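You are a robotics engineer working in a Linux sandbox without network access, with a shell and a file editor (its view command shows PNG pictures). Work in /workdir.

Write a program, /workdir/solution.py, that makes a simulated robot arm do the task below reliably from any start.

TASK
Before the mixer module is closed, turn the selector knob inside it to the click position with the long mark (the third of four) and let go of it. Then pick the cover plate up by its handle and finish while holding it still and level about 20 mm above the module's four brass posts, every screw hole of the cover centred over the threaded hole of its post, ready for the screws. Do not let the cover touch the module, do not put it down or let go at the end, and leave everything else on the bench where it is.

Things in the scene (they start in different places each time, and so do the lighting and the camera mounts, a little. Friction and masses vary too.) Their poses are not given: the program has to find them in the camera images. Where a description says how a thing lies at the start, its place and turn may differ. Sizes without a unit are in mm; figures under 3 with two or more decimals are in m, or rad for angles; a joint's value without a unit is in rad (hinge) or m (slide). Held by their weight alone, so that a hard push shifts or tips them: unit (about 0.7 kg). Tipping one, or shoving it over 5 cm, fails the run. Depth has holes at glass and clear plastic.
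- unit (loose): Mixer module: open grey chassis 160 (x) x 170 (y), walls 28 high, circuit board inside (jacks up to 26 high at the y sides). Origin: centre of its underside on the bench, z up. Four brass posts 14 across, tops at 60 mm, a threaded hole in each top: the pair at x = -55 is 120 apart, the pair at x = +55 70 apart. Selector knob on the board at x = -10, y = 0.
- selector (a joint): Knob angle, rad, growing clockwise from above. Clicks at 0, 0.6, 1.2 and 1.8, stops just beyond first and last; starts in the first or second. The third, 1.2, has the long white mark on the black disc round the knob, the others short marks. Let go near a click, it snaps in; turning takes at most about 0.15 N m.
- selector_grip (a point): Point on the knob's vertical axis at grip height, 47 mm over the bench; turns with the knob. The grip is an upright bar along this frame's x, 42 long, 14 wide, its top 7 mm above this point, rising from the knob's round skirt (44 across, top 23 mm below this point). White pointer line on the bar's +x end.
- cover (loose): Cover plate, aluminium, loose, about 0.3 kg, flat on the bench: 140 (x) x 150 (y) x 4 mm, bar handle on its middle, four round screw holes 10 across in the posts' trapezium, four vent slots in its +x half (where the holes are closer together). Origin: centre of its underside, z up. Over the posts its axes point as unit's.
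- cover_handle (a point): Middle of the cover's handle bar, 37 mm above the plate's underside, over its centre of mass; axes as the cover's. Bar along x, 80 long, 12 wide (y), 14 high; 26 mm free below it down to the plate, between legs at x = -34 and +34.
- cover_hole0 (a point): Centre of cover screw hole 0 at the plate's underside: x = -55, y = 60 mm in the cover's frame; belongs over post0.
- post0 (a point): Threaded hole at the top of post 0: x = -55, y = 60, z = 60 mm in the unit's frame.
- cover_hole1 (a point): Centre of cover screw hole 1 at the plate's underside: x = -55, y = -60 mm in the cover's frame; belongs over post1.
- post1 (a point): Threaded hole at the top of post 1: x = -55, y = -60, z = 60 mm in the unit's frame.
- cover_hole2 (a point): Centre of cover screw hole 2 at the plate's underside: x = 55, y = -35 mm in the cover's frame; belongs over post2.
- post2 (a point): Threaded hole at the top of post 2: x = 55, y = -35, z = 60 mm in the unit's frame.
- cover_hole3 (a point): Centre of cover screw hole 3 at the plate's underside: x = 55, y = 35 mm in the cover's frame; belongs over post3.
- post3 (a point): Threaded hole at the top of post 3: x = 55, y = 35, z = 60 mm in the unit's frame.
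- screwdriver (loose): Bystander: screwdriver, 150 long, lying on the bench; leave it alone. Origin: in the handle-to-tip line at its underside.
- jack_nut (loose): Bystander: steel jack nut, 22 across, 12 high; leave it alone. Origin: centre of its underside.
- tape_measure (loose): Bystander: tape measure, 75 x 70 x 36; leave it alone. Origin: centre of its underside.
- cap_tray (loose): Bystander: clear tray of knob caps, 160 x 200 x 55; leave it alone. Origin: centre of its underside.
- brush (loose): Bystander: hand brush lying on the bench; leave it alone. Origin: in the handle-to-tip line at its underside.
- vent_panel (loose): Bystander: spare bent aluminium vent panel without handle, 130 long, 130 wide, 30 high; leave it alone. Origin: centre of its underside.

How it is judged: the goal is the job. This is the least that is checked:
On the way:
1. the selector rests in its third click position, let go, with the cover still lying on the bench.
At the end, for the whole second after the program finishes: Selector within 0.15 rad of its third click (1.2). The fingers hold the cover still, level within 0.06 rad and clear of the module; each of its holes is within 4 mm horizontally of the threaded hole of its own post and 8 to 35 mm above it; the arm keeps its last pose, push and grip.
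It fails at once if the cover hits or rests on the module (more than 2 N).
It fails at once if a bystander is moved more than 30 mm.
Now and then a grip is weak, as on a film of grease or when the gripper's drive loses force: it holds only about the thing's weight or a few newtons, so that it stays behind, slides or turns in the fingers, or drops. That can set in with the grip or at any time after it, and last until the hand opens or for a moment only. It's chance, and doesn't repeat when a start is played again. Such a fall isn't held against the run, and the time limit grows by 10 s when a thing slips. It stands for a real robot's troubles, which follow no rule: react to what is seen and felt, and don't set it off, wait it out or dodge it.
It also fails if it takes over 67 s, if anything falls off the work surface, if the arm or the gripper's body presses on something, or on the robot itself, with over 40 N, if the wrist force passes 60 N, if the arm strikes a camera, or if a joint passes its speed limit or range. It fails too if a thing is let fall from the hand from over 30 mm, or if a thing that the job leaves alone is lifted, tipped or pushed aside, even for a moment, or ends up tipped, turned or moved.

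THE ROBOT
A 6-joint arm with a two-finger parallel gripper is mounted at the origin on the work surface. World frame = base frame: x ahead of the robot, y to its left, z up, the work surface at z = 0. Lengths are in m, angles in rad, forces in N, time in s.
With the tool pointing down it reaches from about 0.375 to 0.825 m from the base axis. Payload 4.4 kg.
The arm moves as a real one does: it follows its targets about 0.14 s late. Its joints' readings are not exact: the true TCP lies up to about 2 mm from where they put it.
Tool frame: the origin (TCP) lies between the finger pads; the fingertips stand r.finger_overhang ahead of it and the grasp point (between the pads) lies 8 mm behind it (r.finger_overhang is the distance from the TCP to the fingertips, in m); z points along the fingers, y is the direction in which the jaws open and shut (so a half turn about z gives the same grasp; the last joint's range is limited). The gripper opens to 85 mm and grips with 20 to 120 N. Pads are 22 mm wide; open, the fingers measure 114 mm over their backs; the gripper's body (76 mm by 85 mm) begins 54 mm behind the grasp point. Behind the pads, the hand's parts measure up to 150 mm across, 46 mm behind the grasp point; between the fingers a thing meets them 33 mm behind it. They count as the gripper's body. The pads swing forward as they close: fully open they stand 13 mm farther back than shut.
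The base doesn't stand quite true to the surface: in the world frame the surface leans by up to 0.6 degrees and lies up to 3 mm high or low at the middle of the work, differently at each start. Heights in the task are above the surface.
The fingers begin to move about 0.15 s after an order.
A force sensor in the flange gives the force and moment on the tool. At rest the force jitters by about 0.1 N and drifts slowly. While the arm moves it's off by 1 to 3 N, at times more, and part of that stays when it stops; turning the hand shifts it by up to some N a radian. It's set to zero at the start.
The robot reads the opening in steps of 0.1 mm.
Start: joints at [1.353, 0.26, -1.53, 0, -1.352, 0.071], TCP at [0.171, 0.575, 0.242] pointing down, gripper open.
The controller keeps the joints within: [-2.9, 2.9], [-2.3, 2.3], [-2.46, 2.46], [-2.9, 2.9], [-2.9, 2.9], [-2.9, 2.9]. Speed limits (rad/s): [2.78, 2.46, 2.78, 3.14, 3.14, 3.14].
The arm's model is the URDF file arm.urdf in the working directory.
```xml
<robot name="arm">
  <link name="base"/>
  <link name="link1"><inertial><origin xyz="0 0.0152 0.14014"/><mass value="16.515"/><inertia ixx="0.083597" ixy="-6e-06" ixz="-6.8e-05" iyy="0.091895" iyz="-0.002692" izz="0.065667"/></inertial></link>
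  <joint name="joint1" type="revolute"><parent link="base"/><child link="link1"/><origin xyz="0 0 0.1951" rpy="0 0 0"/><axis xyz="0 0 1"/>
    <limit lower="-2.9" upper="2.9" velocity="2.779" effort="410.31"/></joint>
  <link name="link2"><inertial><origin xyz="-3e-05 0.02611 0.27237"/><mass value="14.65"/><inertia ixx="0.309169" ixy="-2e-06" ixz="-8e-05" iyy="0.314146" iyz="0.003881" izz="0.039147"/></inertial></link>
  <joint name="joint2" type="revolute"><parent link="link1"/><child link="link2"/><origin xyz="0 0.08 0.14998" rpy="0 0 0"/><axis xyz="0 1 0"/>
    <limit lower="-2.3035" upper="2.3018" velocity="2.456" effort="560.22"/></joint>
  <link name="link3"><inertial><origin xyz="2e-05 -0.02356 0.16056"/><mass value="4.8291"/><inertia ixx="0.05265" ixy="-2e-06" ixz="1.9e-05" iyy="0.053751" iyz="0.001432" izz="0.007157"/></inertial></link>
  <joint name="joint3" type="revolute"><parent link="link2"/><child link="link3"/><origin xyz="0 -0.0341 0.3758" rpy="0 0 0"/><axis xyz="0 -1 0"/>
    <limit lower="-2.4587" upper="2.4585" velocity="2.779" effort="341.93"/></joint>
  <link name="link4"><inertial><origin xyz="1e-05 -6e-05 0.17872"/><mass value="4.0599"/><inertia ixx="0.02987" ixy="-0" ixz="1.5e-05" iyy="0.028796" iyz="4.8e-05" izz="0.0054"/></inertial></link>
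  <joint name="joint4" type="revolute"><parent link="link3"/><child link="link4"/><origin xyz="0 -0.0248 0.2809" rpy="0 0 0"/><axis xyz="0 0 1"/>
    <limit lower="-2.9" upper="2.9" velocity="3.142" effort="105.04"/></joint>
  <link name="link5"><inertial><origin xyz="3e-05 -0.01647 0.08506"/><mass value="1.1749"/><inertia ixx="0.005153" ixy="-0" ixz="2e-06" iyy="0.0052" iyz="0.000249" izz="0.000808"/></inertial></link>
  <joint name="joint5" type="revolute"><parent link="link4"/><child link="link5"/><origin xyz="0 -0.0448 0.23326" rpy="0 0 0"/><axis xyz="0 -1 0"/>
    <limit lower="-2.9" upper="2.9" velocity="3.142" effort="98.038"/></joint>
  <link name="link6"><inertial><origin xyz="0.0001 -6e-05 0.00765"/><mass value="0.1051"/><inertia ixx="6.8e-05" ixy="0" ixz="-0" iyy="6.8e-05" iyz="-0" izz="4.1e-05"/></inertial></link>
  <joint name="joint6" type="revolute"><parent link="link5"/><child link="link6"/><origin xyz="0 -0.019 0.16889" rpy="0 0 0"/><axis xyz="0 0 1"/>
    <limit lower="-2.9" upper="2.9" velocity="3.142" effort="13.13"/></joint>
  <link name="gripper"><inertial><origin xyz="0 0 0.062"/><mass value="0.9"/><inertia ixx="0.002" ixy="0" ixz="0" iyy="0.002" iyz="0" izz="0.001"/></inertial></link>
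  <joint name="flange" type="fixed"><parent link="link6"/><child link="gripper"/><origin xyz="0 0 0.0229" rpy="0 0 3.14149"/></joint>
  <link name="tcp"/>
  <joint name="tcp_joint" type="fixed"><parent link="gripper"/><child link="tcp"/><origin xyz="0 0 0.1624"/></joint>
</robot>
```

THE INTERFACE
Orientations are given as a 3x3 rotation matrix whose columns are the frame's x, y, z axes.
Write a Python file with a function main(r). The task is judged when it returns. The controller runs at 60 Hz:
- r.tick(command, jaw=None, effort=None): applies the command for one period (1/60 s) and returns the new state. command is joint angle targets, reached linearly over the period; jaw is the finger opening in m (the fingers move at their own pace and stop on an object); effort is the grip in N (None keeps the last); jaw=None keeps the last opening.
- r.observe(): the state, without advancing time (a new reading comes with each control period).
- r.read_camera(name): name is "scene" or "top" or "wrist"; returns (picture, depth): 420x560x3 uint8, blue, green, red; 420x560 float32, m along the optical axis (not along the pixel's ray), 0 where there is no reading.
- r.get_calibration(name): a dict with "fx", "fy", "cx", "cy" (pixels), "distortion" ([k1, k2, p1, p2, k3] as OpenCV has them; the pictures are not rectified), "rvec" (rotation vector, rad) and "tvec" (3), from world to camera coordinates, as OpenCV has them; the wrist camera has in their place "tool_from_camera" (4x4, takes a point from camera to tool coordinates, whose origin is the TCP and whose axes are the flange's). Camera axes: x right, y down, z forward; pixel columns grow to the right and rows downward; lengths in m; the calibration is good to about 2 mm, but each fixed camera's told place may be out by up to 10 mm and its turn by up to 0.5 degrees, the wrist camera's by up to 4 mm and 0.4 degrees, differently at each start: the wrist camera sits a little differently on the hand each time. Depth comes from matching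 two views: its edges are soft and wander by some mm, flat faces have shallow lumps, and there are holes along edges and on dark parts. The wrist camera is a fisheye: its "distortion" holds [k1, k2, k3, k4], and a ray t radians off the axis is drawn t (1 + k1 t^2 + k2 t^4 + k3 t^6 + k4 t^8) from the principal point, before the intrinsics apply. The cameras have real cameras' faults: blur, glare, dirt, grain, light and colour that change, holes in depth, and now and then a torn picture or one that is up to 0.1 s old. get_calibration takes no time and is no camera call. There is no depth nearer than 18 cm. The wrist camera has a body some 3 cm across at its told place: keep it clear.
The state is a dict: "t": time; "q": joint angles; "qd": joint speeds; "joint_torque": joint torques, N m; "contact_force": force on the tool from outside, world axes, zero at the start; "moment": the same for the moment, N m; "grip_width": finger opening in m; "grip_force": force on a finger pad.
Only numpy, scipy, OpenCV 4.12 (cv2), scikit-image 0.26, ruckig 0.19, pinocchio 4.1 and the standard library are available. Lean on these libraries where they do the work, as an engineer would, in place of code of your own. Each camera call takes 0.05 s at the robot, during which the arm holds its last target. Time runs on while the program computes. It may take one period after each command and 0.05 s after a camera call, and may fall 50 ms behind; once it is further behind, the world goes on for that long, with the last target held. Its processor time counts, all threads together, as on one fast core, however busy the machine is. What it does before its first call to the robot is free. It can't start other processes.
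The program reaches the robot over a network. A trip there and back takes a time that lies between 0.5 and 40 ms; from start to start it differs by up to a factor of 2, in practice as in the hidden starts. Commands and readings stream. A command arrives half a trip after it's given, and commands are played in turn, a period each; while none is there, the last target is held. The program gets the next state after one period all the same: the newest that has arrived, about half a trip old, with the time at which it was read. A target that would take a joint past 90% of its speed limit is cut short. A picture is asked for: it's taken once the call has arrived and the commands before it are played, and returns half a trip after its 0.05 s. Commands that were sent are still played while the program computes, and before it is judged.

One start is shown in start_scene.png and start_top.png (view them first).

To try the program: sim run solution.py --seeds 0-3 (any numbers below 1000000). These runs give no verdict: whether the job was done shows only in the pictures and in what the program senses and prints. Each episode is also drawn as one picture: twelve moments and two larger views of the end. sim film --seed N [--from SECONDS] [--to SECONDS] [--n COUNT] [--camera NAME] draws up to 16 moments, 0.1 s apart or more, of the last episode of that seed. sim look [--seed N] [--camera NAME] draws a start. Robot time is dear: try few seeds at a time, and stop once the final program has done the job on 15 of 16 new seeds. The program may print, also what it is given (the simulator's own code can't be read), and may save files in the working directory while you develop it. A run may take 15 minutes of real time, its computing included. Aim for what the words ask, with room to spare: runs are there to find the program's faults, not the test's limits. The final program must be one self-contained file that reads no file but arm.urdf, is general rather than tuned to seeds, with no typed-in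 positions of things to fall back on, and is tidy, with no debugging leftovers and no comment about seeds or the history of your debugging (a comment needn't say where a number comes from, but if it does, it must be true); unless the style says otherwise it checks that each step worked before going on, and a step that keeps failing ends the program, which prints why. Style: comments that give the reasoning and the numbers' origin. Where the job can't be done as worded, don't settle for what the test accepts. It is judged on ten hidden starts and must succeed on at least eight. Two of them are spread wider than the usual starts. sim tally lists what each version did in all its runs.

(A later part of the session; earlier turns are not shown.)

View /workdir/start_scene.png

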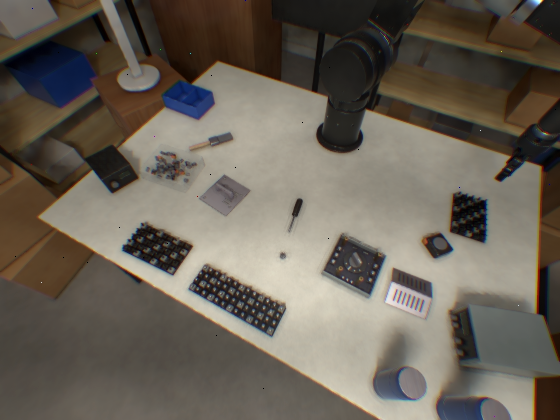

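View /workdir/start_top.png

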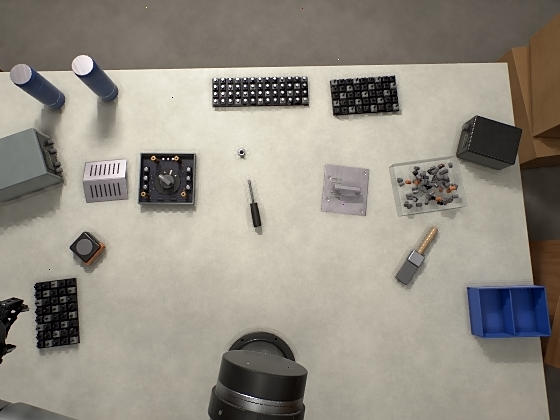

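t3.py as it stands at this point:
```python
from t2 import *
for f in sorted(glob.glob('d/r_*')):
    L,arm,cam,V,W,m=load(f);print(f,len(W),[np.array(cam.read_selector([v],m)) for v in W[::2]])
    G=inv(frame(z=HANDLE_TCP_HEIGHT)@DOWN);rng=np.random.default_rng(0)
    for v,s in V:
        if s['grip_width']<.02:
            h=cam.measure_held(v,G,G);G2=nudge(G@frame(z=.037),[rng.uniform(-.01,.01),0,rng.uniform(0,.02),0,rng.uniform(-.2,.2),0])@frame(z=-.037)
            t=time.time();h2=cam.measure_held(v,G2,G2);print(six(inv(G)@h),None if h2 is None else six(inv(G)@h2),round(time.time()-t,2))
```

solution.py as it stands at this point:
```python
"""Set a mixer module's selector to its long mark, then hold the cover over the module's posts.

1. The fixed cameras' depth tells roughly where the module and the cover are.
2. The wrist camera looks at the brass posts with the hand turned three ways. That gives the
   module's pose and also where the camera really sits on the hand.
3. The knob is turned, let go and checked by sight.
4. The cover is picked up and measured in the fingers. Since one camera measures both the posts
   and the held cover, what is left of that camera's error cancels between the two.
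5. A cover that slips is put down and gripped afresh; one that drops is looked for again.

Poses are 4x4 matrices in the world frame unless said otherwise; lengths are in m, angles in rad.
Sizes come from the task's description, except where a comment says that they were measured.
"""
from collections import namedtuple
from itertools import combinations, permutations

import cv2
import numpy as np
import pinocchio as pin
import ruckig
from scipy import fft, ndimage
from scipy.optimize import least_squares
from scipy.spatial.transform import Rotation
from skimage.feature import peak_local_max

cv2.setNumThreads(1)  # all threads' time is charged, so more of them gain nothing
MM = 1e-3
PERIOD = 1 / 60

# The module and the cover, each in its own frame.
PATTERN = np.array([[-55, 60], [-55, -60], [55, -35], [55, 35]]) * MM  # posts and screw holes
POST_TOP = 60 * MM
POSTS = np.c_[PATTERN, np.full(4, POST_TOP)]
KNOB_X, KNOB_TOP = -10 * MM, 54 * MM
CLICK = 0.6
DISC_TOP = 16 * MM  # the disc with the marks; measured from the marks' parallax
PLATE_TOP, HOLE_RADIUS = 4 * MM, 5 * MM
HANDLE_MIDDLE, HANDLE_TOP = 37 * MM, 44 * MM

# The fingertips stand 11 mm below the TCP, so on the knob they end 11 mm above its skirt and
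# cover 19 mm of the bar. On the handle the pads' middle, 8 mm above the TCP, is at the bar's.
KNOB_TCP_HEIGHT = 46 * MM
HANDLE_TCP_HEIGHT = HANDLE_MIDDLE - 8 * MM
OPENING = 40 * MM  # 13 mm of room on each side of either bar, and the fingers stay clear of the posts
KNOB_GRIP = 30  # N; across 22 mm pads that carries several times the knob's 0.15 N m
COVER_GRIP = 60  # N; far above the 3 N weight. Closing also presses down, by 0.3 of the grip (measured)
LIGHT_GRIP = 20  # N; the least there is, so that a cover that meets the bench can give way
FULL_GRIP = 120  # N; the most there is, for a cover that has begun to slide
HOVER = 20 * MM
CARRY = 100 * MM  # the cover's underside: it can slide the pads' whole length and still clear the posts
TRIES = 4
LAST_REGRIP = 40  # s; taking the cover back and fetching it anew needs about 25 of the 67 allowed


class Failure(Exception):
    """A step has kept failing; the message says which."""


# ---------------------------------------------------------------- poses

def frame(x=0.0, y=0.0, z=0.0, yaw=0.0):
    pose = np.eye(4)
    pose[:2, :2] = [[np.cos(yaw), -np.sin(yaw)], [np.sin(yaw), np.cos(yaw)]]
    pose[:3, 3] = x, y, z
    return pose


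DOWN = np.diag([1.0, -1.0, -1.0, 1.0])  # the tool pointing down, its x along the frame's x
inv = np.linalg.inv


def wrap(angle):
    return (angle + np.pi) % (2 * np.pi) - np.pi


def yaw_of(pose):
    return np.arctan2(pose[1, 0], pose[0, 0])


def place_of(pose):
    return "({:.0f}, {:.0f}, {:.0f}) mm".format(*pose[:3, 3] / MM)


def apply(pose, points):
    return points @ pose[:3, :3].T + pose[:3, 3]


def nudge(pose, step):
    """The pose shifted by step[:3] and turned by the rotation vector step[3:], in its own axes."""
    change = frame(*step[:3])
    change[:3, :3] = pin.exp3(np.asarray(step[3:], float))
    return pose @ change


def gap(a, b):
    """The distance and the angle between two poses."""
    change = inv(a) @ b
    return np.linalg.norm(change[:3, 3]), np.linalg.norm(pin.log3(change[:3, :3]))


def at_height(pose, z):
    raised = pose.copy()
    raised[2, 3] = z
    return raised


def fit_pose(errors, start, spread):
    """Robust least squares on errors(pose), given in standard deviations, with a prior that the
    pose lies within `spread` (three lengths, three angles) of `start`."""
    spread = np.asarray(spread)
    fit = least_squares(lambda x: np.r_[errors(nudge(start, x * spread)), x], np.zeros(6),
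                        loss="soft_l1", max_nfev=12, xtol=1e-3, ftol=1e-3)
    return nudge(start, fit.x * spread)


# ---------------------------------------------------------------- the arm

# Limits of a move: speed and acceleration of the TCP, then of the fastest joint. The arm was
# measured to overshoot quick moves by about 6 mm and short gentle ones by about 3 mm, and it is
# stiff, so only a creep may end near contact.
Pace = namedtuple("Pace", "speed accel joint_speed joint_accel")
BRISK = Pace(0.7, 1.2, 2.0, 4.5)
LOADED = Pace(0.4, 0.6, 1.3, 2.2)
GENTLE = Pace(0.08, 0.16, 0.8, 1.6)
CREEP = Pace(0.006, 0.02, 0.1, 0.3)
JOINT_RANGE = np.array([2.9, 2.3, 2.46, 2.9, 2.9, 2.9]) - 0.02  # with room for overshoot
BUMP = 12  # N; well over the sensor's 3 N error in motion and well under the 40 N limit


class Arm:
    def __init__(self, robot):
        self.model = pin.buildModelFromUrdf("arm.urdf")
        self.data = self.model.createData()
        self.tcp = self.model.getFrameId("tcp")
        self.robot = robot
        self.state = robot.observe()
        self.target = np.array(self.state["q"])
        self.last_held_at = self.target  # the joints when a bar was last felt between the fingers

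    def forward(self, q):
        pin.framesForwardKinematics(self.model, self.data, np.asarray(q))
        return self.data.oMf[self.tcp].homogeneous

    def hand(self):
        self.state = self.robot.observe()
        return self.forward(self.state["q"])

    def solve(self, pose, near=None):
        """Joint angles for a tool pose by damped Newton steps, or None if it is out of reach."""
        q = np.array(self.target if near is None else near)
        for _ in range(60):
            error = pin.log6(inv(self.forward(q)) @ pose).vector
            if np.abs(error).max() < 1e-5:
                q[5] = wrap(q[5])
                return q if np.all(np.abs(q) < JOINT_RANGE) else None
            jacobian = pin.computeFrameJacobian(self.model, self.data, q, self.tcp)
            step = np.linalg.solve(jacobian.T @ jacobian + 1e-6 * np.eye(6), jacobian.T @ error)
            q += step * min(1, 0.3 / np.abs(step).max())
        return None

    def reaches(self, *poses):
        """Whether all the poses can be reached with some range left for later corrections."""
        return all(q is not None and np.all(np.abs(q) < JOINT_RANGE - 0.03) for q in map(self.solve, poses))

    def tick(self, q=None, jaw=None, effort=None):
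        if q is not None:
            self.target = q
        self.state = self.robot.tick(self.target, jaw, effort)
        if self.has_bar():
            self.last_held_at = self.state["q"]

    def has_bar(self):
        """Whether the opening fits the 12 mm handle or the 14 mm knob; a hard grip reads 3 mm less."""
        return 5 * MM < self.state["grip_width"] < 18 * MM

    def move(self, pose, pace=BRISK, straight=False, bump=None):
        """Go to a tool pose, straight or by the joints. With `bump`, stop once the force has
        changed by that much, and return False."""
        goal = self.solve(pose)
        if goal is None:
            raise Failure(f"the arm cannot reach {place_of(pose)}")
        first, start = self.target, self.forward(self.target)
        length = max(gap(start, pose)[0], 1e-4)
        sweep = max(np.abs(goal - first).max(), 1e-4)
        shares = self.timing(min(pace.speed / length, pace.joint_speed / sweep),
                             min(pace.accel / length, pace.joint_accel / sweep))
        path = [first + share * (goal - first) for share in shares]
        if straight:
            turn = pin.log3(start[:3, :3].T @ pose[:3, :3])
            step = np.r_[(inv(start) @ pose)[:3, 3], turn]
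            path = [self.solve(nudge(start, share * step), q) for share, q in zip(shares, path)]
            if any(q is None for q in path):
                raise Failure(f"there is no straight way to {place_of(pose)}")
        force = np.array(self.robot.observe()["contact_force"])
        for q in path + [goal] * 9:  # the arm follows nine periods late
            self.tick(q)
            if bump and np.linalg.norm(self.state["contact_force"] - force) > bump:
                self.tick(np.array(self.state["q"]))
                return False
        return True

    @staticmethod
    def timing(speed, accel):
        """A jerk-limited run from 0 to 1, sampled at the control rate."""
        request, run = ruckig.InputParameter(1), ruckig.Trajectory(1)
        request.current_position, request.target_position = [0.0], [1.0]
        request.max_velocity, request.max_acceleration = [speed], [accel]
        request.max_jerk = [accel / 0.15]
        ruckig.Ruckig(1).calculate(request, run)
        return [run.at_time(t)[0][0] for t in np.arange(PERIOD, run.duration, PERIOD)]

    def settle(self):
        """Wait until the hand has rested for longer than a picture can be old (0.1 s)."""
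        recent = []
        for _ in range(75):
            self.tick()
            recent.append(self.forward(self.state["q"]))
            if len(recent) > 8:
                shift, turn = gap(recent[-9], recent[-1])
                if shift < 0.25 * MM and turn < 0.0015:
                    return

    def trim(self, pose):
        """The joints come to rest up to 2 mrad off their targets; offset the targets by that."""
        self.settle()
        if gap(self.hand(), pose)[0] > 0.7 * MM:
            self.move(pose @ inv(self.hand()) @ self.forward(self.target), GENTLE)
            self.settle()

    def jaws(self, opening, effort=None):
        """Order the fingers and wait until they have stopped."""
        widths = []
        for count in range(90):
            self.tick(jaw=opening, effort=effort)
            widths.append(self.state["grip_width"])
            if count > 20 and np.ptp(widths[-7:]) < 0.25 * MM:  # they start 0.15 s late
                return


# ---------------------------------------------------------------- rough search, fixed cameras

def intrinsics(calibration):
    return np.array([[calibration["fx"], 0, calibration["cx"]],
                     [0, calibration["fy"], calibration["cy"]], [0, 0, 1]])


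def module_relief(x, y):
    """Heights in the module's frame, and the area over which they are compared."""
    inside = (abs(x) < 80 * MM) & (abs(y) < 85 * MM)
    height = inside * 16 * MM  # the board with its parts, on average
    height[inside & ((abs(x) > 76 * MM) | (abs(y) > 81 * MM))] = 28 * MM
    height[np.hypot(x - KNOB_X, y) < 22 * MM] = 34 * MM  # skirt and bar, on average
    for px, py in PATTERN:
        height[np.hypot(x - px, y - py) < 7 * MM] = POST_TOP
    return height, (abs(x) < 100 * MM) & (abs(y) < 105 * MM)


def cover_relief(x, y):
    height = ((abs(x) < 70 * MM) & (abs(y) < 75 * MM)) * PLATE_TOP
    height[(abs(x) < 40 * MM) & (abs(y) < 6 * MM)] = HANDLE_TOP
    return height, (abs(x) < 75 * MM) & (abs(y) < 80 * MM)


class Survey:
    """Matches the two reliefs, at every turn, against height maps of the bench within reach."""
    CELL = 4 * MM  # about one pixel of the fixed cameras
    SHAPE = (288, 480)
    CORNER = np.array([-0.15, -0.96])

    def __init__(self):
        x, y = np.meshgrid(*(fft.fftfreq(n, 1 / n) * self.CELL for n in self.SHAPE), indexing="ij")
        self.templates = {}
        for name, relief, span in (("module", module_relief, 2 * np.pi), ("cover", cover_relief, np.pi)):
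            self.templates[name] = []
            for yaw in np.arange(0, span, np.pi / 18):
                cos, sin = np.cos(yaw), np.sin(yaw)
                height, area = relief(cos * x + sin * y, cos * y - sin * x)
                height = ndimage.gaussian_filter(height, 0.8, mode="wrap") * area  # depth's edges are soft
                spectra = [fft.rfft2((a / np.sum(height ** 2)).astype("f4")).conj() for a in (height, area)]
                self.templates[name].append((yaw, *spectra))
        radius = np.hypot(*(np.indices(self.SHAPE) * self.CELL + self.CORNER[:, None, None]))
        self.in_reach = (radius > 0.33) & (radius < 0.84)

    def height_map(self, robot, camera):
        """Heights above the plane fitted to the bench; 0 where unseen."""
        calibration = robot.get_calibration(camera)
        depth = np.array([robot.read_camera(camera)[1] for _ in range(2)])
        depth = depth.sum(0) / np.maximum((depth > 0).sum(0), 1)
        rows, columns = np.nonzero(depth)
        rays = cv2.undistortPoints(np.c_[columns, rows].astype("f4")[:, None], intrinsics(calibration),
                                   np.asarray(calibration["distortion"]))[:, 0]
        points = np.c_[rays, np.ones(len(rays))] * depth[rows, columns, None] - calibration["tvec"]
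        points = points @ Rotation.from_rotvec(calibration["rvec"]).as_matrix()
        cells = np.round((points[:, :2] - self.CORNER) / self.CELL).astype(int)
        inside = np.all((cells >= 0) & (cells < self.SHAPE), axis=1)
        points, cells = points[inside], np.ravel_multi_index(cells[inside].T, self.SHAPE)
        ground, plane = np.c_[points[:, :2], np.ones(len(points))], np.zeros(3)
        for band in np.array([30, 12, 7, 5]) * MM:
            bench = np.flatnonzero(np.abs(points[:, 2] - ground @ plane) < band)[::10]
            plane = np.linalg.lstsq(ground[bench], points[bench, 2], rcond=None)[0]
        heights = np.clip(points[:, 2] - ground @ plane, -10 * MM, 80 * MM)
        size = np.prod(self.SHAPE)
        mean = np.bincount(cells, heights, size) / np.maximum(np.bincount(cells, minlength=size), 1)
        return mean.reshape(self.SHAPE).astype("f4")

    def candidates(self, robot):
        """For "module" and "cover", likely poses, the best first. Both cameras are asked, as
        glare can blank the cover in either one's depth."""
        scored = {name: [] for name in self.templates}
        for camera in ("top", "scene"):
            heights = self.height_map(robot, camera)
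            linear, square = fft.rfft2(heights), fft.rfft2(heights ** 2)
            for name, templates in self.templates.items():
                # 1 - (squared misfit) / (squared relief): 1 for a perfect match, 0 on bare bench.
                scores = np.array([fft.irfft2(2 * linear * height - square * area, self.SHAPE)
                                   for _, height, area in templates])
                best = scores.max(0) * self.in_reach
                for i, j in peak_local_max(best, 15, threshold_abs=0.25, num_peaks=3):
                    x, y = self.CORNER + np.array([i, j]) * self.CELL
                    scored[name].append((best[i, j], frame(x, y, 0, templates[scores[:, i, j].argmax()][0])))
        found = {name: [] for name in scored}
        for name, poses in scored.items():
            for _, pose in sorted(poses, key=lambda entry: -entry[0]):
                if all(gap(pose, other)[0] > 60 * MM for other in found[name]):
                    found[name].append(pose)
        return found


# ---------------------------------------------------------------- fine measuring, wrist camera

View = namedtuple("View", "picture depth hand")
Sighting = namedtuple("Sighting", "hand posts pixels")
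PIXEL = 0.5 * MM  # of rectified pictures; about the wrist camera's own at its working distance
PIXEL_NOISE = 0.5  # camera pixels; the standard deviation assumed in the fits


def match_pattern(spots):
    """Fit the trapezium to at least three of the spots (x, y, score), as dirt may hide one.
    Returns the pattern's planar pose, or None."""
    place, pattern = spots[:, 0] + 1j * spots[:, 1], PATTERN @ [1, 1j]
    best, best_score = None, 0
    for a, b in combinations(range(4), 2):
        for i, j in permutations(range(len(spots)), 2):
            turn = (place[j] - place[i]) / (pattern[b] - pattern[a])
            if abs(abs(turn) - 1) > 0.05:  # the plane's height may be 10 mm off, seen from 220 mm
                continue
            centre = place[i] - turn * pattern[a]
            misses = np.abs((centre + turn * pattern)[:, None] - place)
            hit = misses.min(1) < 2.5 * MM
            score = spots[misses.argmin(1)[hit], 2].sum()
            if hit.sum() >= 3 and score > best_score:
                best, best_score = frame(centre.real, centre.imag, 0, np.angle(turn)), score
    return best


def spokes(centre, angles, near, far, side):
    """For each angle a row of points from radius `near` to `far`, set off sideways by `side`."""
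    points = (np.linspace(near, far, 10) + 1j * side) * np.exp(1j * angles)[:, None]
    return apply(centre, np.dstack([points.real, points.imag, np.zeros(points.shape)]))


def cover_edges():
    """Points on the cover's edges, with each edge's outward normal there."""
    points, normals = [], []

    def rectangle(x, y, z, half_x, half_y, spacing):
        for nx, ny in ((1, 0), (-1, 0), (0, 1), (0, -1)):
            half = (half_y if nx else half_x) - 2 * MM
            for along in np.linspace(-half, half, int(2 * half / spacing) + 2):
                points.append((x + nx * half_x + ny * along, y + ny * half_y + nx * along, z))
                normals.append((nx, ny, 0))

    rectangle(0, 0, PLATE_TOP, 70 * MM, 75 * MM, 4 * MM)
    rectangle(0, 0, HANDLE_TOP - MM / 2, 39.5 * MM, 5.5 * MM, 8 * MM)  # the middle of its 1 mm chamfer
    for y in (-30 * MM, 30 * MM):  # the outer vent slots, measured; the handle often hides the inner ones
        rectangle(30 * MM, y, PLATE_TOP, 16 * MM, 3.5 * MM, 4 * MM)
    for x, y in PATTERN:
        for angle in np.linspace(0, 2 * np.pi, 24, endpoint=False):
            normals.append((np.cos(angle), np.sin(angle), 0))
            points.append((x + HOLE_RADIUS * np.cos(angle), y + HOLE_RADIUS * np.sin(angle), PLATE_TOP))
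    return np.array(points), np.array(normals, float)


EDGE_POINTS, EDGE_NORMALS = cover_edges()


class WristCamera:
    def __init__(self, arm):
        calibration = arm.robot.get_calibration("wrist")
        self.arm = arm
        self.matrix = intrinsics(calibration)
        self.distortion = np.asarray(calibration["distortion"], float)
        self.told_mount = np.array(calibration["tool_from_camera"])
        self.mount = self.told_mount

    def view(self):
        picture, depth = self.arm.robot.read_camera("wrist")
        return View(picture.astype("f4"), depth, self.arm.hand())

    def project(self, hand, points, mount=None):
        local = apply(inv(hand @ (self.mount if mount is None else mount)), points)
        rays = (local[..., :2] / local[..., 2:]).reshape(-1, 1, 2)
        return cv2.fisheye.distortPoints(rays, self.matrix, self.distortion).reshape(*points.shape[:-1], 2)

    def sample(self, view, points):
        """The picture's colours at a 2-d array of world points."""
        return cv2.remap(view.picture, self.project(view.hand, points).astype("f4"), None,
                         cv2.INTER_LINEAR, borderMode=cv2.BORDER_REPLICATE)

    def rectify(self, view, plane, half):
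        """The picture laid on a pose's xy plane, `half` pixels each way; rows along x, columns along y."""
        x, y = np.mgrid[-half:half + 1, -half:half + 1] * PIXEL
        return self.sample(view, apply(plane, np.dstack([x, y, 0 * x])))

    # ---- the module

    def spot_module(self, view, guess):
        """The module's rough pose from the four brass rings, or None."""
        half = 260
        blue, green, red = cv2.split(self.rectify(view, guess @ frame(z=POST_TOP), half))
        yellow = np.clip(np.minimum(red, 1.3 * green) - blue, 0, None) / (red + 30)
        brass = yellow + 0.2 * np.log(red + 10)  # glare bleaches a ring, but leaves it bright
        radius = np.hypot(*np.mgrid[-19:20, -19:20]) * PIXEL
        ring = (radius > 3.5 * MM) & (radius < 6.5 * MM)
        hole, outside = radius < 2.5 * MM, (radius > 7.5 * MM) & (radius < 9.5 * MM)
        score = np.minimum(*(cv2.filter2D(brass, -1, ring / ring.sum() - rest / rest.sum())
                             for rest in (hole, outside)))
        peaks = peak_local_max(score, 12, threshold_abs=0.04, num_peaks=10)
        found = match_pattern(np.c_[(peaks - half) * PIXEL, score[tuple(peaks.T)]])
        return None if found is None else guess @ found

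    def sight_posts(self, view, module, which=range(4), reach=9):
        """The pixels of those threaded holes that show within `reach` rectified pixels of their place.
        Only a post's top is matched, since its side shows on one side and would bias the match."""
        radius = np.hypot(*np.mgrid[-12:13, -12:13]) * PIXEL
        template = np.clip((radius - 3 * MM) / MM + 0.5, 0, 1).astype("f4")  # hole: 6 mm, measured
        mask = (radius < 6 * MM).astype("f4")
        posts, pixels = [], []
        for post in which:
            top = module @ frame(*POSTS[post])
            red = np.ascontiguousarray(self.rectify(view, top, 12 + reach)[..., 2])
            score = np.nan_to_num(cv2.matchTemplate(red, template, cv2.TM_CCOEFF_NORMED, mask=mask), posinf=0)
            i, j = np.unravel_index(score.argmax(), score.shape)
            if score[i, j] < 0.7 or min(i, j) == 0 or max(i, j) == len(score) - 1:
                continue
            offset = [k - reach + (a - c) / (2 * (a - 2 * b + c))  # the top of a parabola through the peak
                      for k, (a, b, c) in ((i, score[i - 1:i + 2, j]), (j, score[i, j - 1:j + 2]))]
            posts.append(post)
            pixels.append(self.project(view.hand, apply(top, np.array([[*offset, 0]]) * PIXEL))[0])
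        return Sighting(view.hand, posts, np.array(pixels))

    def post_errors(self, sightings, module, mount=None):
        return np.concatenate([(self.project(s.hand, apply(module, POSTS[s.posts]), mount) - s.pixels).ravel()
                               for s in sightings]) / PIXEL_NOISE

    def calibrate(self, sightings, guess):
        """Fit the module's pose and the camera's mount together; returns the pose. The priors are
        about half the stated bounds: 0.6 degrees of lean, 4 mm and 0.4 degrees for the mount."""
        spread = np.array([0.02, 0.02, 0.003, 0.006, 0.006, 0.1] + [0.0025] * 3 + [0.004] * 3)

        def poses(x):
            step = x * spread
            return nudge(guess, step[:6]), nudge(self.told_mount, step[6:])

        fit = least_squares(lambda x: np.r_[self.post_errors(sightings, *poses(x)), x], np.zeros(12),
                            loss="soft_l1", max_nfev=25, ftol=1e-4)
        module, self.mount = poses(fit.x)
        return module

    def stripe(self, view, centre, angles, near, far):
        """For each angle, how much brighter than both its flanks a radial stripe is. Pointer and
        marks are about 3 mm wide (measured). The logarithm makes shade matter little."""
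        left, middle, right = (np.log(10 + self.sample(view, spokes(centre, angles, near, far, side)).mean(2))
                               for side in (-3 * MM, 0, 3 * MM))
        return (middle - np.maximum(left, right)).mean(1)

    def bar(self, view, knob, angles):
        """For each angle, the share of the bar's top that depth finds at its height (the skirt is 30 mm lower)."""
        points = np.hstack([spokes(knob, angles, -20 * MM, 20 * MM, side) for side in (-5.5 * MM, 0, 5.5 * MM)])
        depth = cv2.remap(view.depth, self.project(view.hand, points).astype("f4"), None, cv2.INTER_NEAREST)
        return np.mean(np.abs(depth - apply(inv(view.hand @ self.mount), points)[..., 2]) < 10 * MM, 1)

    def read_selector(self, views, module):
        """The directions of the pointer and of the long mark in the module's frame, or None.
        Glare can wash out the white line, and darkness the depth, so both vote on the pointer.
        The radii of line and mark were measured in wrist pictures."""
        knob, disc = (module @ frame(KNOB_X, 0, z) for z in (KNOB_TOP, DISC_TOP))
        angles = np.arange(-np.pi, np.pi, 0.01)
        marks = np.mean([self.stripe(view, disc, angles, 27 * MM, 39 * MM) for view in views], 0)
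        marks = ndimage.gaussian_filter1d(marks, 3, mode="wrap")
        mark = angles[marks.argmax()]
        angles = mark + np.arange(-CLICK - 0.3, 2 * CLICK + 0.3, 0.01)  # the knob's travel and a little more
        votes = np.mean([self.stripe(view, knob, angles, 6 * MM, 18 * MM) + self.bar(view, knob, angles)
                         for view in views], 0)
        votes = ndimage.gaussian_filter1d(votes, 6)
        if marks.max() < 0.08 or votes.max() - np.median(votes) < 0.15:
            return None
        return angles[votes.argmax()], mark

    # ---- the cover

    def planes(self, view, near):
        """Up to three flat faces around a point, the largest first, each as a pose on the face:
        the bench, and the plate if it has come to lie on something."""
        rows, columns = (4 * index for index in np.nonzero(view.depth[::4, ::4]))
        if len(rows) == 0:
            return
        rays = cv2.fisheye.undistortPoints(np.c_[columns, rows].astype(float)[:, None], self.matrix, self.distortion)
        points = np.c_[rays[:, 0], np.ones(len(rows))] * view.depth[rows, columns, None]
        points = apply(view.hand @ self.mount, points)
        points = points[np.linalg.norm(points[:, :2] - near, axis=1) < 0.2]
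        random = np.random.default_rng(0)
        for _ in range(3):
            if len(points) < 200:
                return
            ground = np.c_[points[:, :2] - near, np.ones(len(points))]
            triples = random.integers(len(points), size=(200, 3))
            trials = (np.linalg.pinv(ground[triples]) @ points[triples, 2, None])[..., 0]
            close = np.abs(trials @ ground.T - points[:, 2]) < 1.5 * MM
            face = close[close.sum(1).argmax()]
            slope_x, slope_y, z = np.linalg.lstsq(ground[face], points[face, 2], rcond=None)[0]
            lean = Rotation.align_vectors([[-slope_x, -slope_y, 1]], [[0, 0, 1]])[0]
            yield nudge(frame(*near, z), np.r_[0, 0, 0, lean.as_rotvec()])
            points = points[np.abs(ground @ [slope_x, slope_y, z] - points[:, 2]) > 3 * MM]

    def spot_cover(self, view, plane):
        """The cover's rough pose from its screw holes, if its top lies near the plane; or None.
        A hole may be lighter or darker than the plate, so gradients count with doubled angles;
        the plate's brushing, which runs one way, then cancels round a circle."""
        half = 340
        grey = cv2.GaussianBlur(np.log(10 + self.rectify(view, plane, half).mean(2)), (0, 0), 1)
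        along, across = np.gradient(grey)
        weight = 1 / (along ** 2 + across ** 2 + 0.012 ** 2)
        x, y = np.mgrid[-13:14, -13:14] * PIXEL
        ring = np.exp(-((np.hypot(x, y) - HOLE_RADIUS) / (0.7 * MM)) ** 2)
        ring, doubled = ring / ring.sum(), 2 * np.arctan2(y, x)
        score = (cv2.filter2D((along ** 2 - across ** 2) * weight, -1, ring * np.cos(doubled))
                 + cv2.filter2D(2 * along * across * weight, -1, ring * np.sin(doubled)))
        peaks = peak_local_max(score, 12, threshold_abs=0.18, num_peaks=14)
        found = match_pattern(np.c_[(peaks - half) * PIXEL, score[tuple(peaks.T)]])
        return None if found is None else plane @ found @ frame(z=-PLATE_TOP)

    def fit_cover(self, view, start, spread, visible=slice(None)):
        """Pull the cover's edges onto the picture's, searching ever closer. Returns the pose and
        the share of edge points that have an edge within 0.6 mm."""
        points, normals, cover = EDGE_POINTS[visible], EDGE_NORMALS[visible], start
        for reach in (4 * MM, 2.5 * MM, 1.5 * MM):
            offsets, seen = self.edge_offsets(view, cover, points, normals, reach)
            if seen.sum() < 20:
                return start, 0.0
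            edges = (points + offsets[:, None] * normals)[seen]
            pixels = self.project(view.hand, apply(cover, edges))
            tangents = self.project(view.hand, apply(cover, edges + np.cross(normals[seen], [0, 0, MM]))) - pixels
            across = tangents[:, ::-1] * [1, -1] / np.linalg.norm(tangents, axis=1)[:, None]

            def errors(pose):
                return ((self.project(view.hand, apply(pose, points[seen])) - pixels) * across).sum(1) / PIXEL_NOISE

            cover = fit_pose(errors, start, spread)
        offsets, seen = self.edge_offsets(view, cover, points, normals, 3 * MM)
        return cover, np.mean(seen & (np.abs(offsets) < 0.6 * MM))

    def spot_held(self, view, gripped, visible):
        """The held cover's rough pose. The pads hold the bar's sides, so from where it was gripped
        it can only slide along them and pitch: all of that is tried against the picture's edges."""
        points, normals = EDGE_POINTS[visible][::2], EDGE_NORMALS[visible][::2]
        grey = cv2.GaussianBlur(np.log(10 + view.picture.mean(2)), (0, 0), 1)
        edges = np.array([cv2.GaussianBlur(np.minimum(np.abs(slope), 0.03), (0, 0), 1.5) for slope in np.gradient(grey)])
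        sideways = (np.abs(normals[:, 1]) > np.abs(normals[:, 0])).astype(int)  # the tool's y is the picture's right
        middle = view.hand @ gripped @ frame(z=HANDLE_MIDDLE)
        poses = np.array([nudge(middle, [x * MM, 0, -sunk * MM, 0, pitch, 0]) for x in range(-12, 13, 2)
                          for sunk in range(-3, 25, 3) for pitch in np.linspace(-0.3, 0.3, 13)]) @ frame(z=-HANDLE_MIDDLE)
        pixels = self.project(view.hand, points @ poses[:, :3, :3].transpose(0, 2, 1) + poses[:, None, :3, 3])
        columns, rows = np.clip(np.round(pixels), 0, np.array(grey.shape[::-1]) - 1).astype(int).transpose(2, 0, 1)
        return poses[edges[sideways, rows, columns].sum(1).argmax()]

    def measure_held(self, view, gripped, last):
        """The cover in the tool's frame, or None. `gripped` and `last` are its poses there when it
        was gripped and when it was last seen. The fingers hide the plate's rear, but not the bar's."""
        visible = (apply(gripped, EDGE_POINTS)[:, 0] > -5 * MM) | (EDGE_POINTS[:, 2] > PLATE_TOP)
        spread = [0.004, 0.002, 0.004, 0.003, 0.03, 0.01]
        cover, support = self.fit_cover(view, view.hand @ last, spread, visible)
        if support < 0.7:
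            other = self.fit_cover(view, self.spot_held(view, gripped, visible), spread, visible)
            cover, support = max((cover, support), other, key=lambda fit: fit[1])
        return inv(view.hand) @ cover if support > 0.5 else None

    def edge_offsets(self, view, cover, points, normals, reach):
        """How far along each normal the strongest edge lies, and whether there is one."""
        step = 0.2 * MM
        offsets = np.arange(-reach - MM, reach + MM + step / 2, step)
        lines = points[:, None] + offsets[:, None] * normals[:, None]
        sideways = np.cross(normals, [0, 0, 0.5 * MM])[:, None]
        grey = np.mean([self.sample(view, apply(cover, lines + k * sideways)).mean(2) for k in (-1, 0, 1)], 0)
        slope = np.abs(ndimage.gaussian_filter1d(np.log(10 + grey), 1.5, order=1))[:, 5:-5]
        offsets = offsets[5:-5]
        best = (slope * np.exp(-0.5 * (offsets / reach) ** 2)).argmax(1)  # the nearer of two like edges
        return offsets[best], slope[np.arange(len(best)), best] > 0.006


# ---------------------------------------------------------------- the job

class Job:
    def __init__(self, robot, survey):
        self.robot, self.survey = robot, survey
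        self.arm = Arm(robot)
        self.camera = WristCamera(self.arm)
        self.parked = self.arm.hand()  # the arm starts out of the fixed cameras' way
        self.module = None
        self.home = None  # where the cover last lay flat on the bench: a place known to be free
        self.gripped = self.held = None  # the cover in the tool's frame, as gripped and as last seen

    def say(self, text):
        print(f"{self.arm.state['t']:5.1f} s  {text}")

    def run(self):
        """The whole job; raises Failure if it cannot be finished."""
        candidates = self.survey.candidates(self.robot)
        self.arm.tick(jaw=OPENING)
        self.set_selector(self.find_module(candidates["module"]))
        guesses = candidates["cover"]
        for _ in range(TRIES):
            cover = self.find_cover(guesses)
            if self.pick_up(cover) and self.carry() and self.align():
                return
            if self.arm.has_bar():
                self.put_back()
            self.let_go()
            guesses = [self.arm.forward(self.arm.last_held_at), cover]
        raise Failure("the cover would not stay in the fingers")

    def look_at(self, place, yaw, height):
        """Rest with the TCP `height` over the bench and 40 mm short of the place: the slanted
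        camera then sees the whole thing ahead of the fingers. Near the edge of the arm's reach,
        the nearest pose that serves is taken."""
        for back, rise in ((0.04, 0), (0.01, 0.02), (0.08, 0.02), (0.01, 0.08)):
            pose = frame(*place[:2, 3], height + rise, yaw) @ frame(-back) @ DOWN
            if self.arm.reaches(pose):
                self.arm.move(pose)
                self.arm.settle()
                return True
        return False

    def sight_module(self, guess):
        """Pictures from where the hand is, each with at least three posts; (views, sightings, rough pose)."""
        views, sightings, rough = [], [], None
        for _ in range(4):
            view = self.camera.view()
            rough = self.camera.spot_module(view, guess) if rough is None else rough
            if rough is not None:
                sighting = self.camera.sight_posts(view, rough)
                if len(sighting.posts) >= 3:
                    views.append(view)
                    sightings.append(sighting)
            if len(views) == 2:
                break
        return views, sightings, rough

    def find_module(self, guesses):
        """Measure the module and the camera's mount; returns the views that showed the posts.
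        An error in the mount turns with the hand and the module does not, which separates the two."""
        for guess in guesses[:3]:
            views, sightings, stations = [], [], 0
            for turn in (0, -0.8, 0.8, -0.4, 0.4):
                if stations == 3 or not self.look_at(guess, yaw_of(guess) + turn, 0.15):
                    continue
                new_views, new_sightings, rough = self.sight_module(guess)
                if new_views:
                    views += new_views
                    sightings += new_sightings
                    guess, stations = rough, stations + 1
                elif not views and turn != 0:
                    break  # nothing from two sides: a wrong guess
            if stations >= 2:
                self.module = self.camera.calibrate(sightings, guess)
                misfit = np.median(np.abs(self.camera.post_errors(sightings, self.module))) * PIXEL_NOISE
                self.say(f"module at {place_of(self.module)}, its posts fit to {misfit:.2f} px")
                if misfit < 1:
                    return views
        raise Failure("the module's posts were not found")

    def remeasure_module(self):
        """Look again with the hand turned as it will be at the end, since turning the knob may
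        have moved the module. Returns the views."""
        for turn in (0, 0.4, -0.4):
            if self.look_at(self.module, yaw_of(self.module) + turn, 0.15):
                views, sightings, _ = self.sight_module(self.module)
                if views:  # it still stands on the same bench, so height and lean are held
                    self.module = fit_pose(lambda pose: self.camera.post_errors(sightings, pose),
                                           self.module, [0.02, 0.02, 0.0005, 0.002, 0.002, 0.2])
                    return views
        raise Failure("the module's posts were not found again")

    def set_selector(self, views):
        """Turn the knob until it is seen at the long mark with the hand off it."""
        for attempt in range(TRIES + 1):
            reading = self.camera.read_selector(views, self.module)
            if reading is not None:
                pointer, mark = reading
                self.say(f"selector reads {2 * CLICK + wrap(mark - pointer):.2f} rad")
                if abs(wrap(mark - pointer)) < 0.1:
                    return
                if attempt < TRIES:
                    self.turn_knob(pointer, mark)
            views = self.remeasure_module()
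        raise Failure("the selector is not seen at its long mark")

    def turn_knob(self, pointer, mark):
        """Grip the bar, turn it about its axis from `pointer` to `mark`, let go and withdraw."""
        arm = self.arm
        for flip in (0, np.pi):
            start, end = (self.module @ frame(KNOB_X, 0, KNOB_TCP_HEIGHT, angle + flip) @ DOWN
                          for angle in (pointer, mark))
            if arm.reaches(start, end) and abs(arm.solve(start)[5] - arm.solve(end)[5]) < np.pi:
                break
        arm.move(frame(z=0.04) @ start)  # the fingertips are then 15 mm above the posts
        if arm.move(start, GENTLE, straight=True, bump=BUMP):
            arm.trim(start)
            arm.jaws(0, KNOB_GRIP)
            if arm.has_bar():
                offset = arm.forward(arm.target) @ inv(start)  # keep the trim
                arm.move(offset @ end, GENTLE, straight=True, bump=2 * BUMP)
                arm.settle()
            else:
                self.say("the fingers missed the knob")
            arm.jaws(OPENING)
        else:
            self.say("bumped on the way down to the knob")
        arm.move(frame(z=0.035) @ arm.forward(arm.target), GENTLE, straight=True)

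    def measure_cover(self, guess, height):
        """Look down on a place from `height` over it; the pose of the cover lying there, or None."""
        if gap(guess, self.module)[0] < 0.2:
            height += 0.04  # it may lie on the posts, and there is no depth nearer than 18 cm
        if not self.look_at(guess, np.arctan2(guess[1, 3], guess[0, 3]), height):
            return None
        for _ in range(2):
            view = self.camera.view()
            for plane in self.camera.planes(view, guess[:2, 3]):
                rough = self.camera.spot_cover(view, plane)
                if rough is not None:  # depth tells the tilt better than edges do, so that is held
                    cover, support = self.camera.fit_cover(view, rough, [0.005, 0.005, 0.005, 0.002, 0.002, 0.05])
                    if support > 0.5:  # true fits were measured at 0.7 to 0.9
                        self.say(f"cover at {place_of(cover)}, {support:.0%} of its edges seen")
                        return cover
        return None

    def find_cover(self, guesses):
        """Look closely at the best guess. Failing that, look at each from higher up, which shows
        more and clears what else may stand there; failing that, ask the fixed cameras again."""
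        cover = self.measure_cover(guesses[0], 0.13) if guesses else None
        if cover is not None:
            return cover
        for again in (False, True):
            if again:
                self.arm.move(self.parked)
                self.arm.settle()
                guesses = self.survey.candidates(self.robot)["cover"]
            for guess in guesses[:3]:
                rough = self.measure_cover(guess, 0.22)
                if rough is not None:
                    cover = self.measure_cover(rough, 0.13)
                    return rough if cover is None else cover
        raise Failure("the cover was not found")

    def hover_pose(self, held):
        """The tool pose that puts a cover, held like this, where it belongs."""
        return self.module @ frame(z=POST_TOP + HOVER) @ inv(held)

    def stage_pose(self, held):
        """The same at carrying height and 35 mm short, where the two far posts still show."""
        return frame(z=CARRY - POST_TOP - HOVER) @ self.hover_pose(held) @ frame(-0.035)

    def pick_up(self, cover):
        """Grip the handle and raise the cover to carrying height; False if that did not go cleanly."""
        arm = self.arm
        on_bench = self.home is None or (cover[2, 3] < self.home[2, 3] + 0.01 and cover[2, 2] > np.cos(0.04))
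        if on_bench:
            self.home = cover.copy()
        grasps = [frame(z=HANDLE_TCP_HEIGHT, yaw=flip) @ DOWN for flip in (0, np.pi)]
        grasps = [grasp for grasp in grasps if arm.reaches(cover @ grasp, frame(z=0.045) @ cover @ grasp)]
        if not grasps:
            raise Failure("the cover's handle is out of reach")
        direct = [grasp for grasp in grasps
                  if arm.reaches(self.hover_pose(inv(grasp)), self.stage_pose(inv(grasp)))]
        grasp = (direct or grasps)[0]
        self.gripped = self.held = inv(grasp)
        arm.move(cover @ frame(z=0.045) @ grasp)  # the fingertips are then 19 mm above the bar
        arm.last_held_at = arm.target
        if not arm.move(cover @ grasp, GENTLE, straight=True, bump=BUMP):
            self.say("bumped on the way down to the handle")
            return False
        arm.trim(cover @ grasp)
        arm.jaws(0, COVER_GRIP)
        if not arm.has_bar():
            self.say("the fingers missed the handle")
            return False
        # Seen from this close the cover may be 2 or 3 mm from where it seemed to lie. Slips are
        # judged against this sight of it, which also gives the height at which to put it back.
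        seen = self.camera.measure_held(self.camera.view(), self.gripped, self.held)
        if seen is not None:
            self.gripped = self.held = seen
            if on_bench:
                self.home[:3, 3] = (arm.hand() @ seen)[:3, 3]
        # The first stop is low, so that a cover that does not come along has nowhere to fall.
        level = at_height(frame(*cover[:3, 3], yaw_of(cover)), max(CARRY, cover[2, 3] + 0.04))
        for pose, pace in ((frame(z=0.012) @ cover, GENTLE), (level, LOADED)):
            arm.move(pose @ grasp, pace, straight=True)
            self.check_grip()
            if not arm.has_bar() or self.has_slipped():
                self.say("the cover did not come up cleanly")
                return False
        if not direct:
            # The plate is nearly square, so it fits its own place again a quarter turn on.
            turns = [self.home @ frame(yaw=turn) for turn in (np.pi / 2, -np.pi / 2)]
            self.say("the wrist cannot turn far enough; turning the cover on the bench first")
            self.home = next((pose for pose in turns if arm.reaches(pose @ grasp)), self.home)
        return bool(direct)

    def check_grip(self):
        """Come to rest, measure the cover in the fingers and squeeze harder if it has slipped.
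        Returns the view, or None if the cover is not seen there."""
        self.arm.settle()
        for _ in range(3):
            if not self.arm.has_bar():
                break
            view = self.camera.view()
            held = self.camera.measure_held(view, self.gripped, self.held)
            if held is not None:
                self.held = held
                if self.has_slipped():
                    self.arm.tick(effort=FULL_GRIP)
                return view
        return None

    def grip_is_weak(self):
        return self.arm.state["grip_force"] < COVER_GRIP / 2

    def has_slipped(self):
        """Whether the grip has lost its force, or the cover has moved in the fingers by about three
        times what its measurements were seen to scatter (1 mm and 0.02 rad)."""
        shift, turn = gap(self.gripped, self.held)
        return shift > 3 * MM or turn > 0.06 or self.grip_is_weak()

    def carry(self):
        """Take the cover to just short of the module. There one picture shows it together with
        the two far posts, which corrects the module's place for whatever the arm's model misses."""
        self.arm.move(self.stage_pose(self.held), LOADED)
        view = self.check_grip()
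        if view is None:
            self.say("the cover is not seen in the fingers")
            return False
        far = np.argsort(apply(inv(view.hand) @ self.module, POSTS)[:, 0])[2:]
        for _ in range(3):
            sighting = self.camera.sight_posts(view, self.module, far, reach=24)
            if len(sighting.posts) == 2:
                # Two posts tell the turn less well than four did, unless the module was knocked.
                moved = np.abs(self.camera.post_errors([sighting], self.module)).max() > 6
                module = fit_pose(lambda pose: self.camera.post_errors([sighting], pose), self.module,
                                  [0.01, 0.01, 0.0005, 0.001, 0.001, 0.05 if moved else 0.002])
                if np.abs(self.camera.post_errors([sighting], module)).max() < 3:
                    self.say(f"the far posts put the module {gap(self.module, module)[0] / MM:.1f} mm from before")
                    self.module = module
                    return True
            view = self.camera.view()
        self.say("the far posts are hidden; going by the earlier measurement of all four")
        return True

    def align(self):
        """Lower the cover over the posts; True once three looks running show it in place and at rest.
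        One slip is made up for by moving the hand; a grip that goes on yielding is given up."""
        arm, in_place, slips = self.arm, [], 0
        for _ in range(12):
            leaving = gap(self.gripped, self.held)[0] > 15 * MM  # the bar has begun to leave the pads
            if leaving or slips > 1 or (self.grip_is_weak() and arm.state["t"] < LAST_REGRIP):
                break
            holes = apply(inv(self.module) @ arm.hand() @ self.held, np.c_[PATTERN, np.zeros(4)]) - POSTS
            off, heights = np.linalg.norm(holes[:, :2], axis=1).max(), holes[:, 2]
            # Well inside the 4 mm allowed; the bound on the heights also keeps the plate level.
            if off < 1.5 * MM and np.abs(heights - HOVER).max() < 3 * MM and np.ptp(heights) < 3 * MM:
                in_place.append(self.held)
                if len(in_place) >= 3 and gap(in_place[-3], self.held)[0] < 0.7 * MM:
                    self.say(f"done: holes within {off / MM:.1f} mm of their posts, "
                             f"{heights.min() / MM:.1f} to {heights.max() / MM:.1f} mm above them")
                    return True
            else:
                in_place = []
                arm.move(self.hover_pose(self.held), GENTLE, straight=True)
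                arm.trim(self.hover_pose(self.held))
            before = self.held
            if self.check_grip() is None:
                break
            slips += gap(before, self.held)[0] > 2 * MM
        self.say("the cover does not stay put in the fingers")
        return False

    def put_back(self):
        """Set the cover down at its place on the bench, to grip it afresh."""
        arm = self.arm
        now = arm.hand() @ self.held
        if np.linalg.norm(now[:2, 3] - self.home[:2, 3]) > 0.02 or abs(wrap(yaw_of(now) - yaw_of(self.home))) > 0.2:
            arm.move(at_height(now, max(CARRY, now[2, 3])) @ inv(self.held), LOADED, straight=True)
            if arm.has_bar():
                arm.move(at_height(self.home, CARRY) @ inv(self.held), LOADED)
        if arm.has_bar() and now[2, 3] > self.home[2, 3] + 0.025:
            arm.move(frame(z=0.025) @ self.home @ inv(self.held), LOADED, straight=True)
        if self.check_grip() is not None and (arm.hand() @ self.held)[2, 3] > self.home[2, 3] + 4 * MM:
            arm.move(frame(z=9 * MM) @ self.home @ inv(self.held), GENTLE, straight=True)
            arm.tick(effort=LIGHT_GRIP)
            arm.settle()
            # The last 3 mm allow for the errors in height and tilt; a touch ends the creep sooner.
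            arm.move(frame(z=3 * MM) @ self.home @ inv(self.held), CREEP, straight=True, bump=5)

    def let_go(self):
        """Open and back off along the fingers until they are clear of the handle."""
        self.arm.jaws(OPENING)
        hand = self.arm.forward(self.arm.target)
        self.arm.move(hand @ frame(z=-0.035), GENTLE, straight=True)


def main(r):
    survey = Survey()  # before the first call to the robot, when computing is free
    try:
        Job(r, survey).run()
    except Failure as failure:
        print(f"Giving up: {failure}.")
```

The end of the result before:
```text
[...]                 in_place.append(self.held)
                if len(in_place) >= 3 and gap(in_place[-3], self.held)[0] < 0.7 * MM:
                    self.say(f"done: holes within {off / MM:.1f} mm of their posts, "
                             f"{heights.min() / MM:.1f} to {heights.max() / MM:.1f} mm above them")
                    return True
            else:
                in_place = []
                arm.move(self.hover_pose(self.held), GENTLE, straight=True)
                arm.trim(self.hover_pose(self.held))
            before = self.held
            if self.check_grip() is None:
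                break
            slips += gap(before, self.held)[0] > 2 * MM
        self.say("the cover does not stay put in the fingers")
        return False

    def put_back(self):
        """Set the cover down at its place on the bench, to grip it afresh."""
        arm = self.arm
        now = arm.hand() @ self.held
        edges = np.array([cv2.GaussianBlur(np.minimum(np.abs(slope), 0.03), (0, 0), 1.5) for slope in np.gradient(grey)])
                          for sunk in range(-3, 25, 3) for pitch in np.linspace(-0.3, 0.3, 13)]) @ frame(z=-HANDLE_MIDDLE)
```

```bash
cd /workdir; python3 - <<'E'
s=open('solution.py').read()
def rep(a,b):
    global s
    assert s.count(a)==1,a
    s=s.replace(a,b)
rep("5. A cover that slips is put down and gripped afresh; one that drops is looked for again.",
"5. A cover that slips is put down and gripped afresh, unless it is at the module already and holds\n   firm again; one that drops is looked for anew.")
rep("except where a comment says that they were measured.","except where a comment says measured or estimated.")
rep("""and the area over which they are compared.\"\"\"""","""and the area over which they are compared. The board's
    height and the walls' thickness are estimated from pictures.\"\"\"""")
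rep("# the middle of its 1 mm chamfer","# mid-chamfer, estimated")
rep("Look again with the hand turned as it will be at the end, since turning the knob may\n        have moved the module. Returns the views.","Look again, since turning the knob may have moved the module. Returns the views.")
rep("Look down on a place from `height` over it; the pose","Look down on a place from `height` over the bench; the pose")
rep("""        edges = np.array([cv2.GaussianBlur(np.minimum(np.abs(slope), 0.03), (0, 0), 1.5) for slope in np.gradient(grey)])
""","""        edges = np.array([cv2.GaussianBlur(np.minimum(np.abs(slope), 0.03), (0, 0), 1.5)
                          for slope in np.gradient(grey)])  # capped, so that no one edge outvotes the rest
""")
rep("""        poses = np.array([nudge(middle, [x * MM, 0, -sunk * MM, 0, pitch, 0]) for x in range(-12, 13, 2)
                          for sunk in range(-3, 25, 3) for pitch in np.linspace(-0.3, 0.3, 13)]) @ frame(z=-HANDLE_MIDDLE)
""","""        slips = product(np.arange(-12, 13, 2) * MM, np.arange(-3, 25, 3) * MM, np.linspace(-0.3, 0.3, 13))
        poses = np.array([nudge(middle, [x, 0, -sunk, 0, pitch, 0]) for x, sunk, pitch in slips])
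        poses = poses @ frame(z=-HANDLE_MIDDLE)
""")
rep("combinations, permutations","combinations, permutations, product")
rep("""    def post_errors(self, sightings, module, mount=None):
""","""    def post_errors(self, sightings, module, mount=None):
        \"\"\"How far the posts would be drawn from where they were seen, in standard deviations.\"\"\"
""")
rep("    def solve(self, pose, near=None):","    def solve(self, pose, near=None):")
open('solution.py','w').write(s)
E
python3 t3.py 2>&1 | head -12; sim run solution.py --seeds 100-107 | tee -a runs.log | grep -v "posts fit\|printed"
```

```text
d/r_1799215277.569.pkl 10 [array([ 0.3 , -0.29]), array([ 0.29, -0.29]), array([ 0.29, -0.29]), array([ 0.31, -0.29]), array([ 0.32, -0.29])]
d/r_1799215291.243.pkl 6 [array([ 0.32, -0.29]), array([ 0.32, -0.29]), array([ 0.32, -0.3 ])]
[  0.49   0.34   0.44  -0.18 -18.33  -4.1 ] [  0.47   0.32   0.39  -1.07 -18.56  -3.85] 0.12
[  0.05   0.04  -0.01  -2.17 -11.47  -0.76] [  0.04   0.04  -0.07  -3.89 -11.77  -0.21] 0.12
[-0.02  0.3  -0.23 -5.29 -8.2   0.74] [-0.03  0.3  -0.22 -5.44 -8.56  0.49] 0.13
[ 0.16  0.11  0.03  0.99 -8.59  2.58] [ 0.15  0.13  0.12  0.86 -6.26  2.41] 0.13
[ 0.42  0.11  0.16  3.52 -8.46  1.22] [ 0.38  0.12  0.35  2.13 -1.18  1.54] 0.04
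d/r_1799215292.685.pkl 6 [array([ 0.31, -0.3 ]), array([ 0.31, -0.29]), array([ 0.31, -0.3 ])]
[ 0.29  0.19 -0.23 -5.08 -5.19 -1.2 ] [ 0.28  0.17 -0.08 -4.87 -2.59 -0.82] 0.12
[ 0.57  0.24  0.01 -3.64 -1.41 -4.84] [ 0.56  0.23  0.   -1.33 -1.3  -5.08] 0.11
[ 0.64  0.24 -0.29 -9.1  -4.66  0.26] [ 0.63  0.1  -0.19 -2.39 -5.07 -0.48] 0.05
[ 0.43  0.26 -0.11 -4.46 -8.29 -0.12] [ 0.43  0.27 -0.08 -4.59 -7.75 -0.01] 0.13
seed 100: ran (28.8 s, 0.17 s of it while the program computed)
  peaks (forces smoothed over 0.04 s; joint_speed as a share of its limit): {'wrist_N': 17.19, 'joint_speed': 0.63}
      7.1 s  selector reads 0.59 rad
     14.8 s  selector reads 1.19 rad
     16.7 s  cover at (590, 161, -2) mm, 85% of its edges seen
     25.4 s  the far posts put the module 0.2 mm from before
     27.5 s  done: holes within 0.2 mm of their posts, 20.0 to 20.2 mm above them
seed 101: ran (30.48 s, 0.2 s of it while the program computed)
  peaks (forces smoothed over 0.04 s; joint_speed as a share of its limit): {'wrist_N': 16.82, 'joint_speed': 0.63}
      6.6 s  selector reads -0.00 rad
     14.8 s  selector reads 1.19 rad
     16.6 s  cover at (581, 256, -2) mm, 91% of its edges seen
     27.1 s  the far posts put the module 0.3 mm from before
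     29.2 s  done: holes within 0.3 mm of their posts, 20.2 to 20.5 mm above them
seed 102: ran (29.49 s, 0.19 s of it while the program computed)
  peaks (forces smoothed over 0.04 s; joint_speed as a share of its limit): {'wrist_N': 15.84, 'joint_speed': 0.63}
      6.2 s  selector reads 0.61 rad
     14.4 s  selector reads 1.20 rad
     16.4 s  cover at (610, -170, -5) mm, 73% of its edges seen
     26.1 s  the far posts put the module 0.7 mm from before
     28.2 s  done: holes within 0.4 mm of their posts, 19.8 to 20.4 mm above them
seed 103: ran (28.98 s, 0.25 s of it while the program computed)
  peaks (forces smoothed over 0.04 s; joint_speed as a share of its limit): {'wrist_N': 17.66, 'joint_speed': 0.63}
      6.8 s  selector reads 0.59 rad
     14.6 s  selector reads 1.20 rad
     16.7 s  cover at (507, 293, -2) mm, 81% of its edges seen
     25.6 s  the far posts put the module 0.6 mm from before
     27.7 s  done: holes within 0.2 mm of their posts, 19.6 to 20.1 mm above them
seed 104: ran (29.01 s, 0.28 s of it while the program computed)
  peaks (forces smoothed over 0.04 s; joint_speed as a share of its limit): {'wrist_N': 29.9, 'joint_speed': 0.63}
      6.7 s  selector reads -0.01 rad
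     15.1 s  selector reads 1.20 rad
     17.3 s  cover at (564, 89, -0) mm, 89% of its edges seen
     25.6 s  the far posts put the module 0.1 mm from before
     27.7 s  done: holes within 0.4 mm of their posts, 20.3 to 20.5 mm above them
seed 105: ran (27.87 s, 0.23 s of it while the program computed)
  peaks (forces smoothed over 0.04 s; joint_speed as a share of its limit): {'wrist_N': 18.19, 'joint_speed': 0.63}
      6.0 s  selector reads 0.60 rad
     13.7 s  selector reads 1.20 rad
     15.4 s  cover at (471, -160, 2) mm, 66% of its edges seen
     24.5 s  the far posts put the module 0.1 mm from before
     26.6 s  done: holes within 0.3 mm of their posts, 20.2 to 20.6 mm above them
seed 106: ran (31.58 s, 0.27 s of it while the program computed)
  peaks (forces smoothed over 0.04 s; joint_speed as a share of its limit): {'wrist_N': 16.08, 'joint_speed': 0.63}
      6.3 s  selector reads 0.60 rad
     13.9 s  selector reads 1.21 rad
     16.4 s  cover at (495, -261, -2) mm, 84% of its edges seen
     27.4 s  the far posts put the module 0.1 mm from before
     30.3 s  done: holes within 1.3 mm of their posts, 20.0 to 20.1 mm above them
seed 107: ran (39.08 s, 0.44 s of it while the program computed)
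  peaks (forces smoothed over 0.04 s; joint_speed as a share of its limit): {'wrist_N': 20.41, 'joint_speed': 0.63}
      6.5 s  selector reads 0.60 rad
     14.8 s  selector reads 1.20 rad
     16.5 s  cover at (476, -165, -1) mm, 80% of its edges seen
     21.8 s  the cover did not come up cleanly
     26.0 s  cover at (475, -165, -1) mm, 83% of its edges seen
     35.7 s  the far posts put the module 0.1 mm from before
     37.8 s  done: holes within 0.2 mm of their posts, 18.6 to 20.8 mm above them
seed 100 drawn, picture: /workdir/pics/film_46_100.png
seed 101 drawn, picture: /workdir/pics/film_46_101.png
seed 102 drawn, picture: /workdir/pics/film_46_102.png
seed 103 drawn, picture: /workdir/pics/film_46_103.png
seed 104 drawn, picture: /workdir/pics/film_46_104.png
seed 105 drawn, picture: /workdir/pics/film_46_105.png
seed 106 drawn, picture: /workdir/pics/film_46_106.png
seed 107 drawn, picture: /workdir/pics/film_46_107.png
8 run
```

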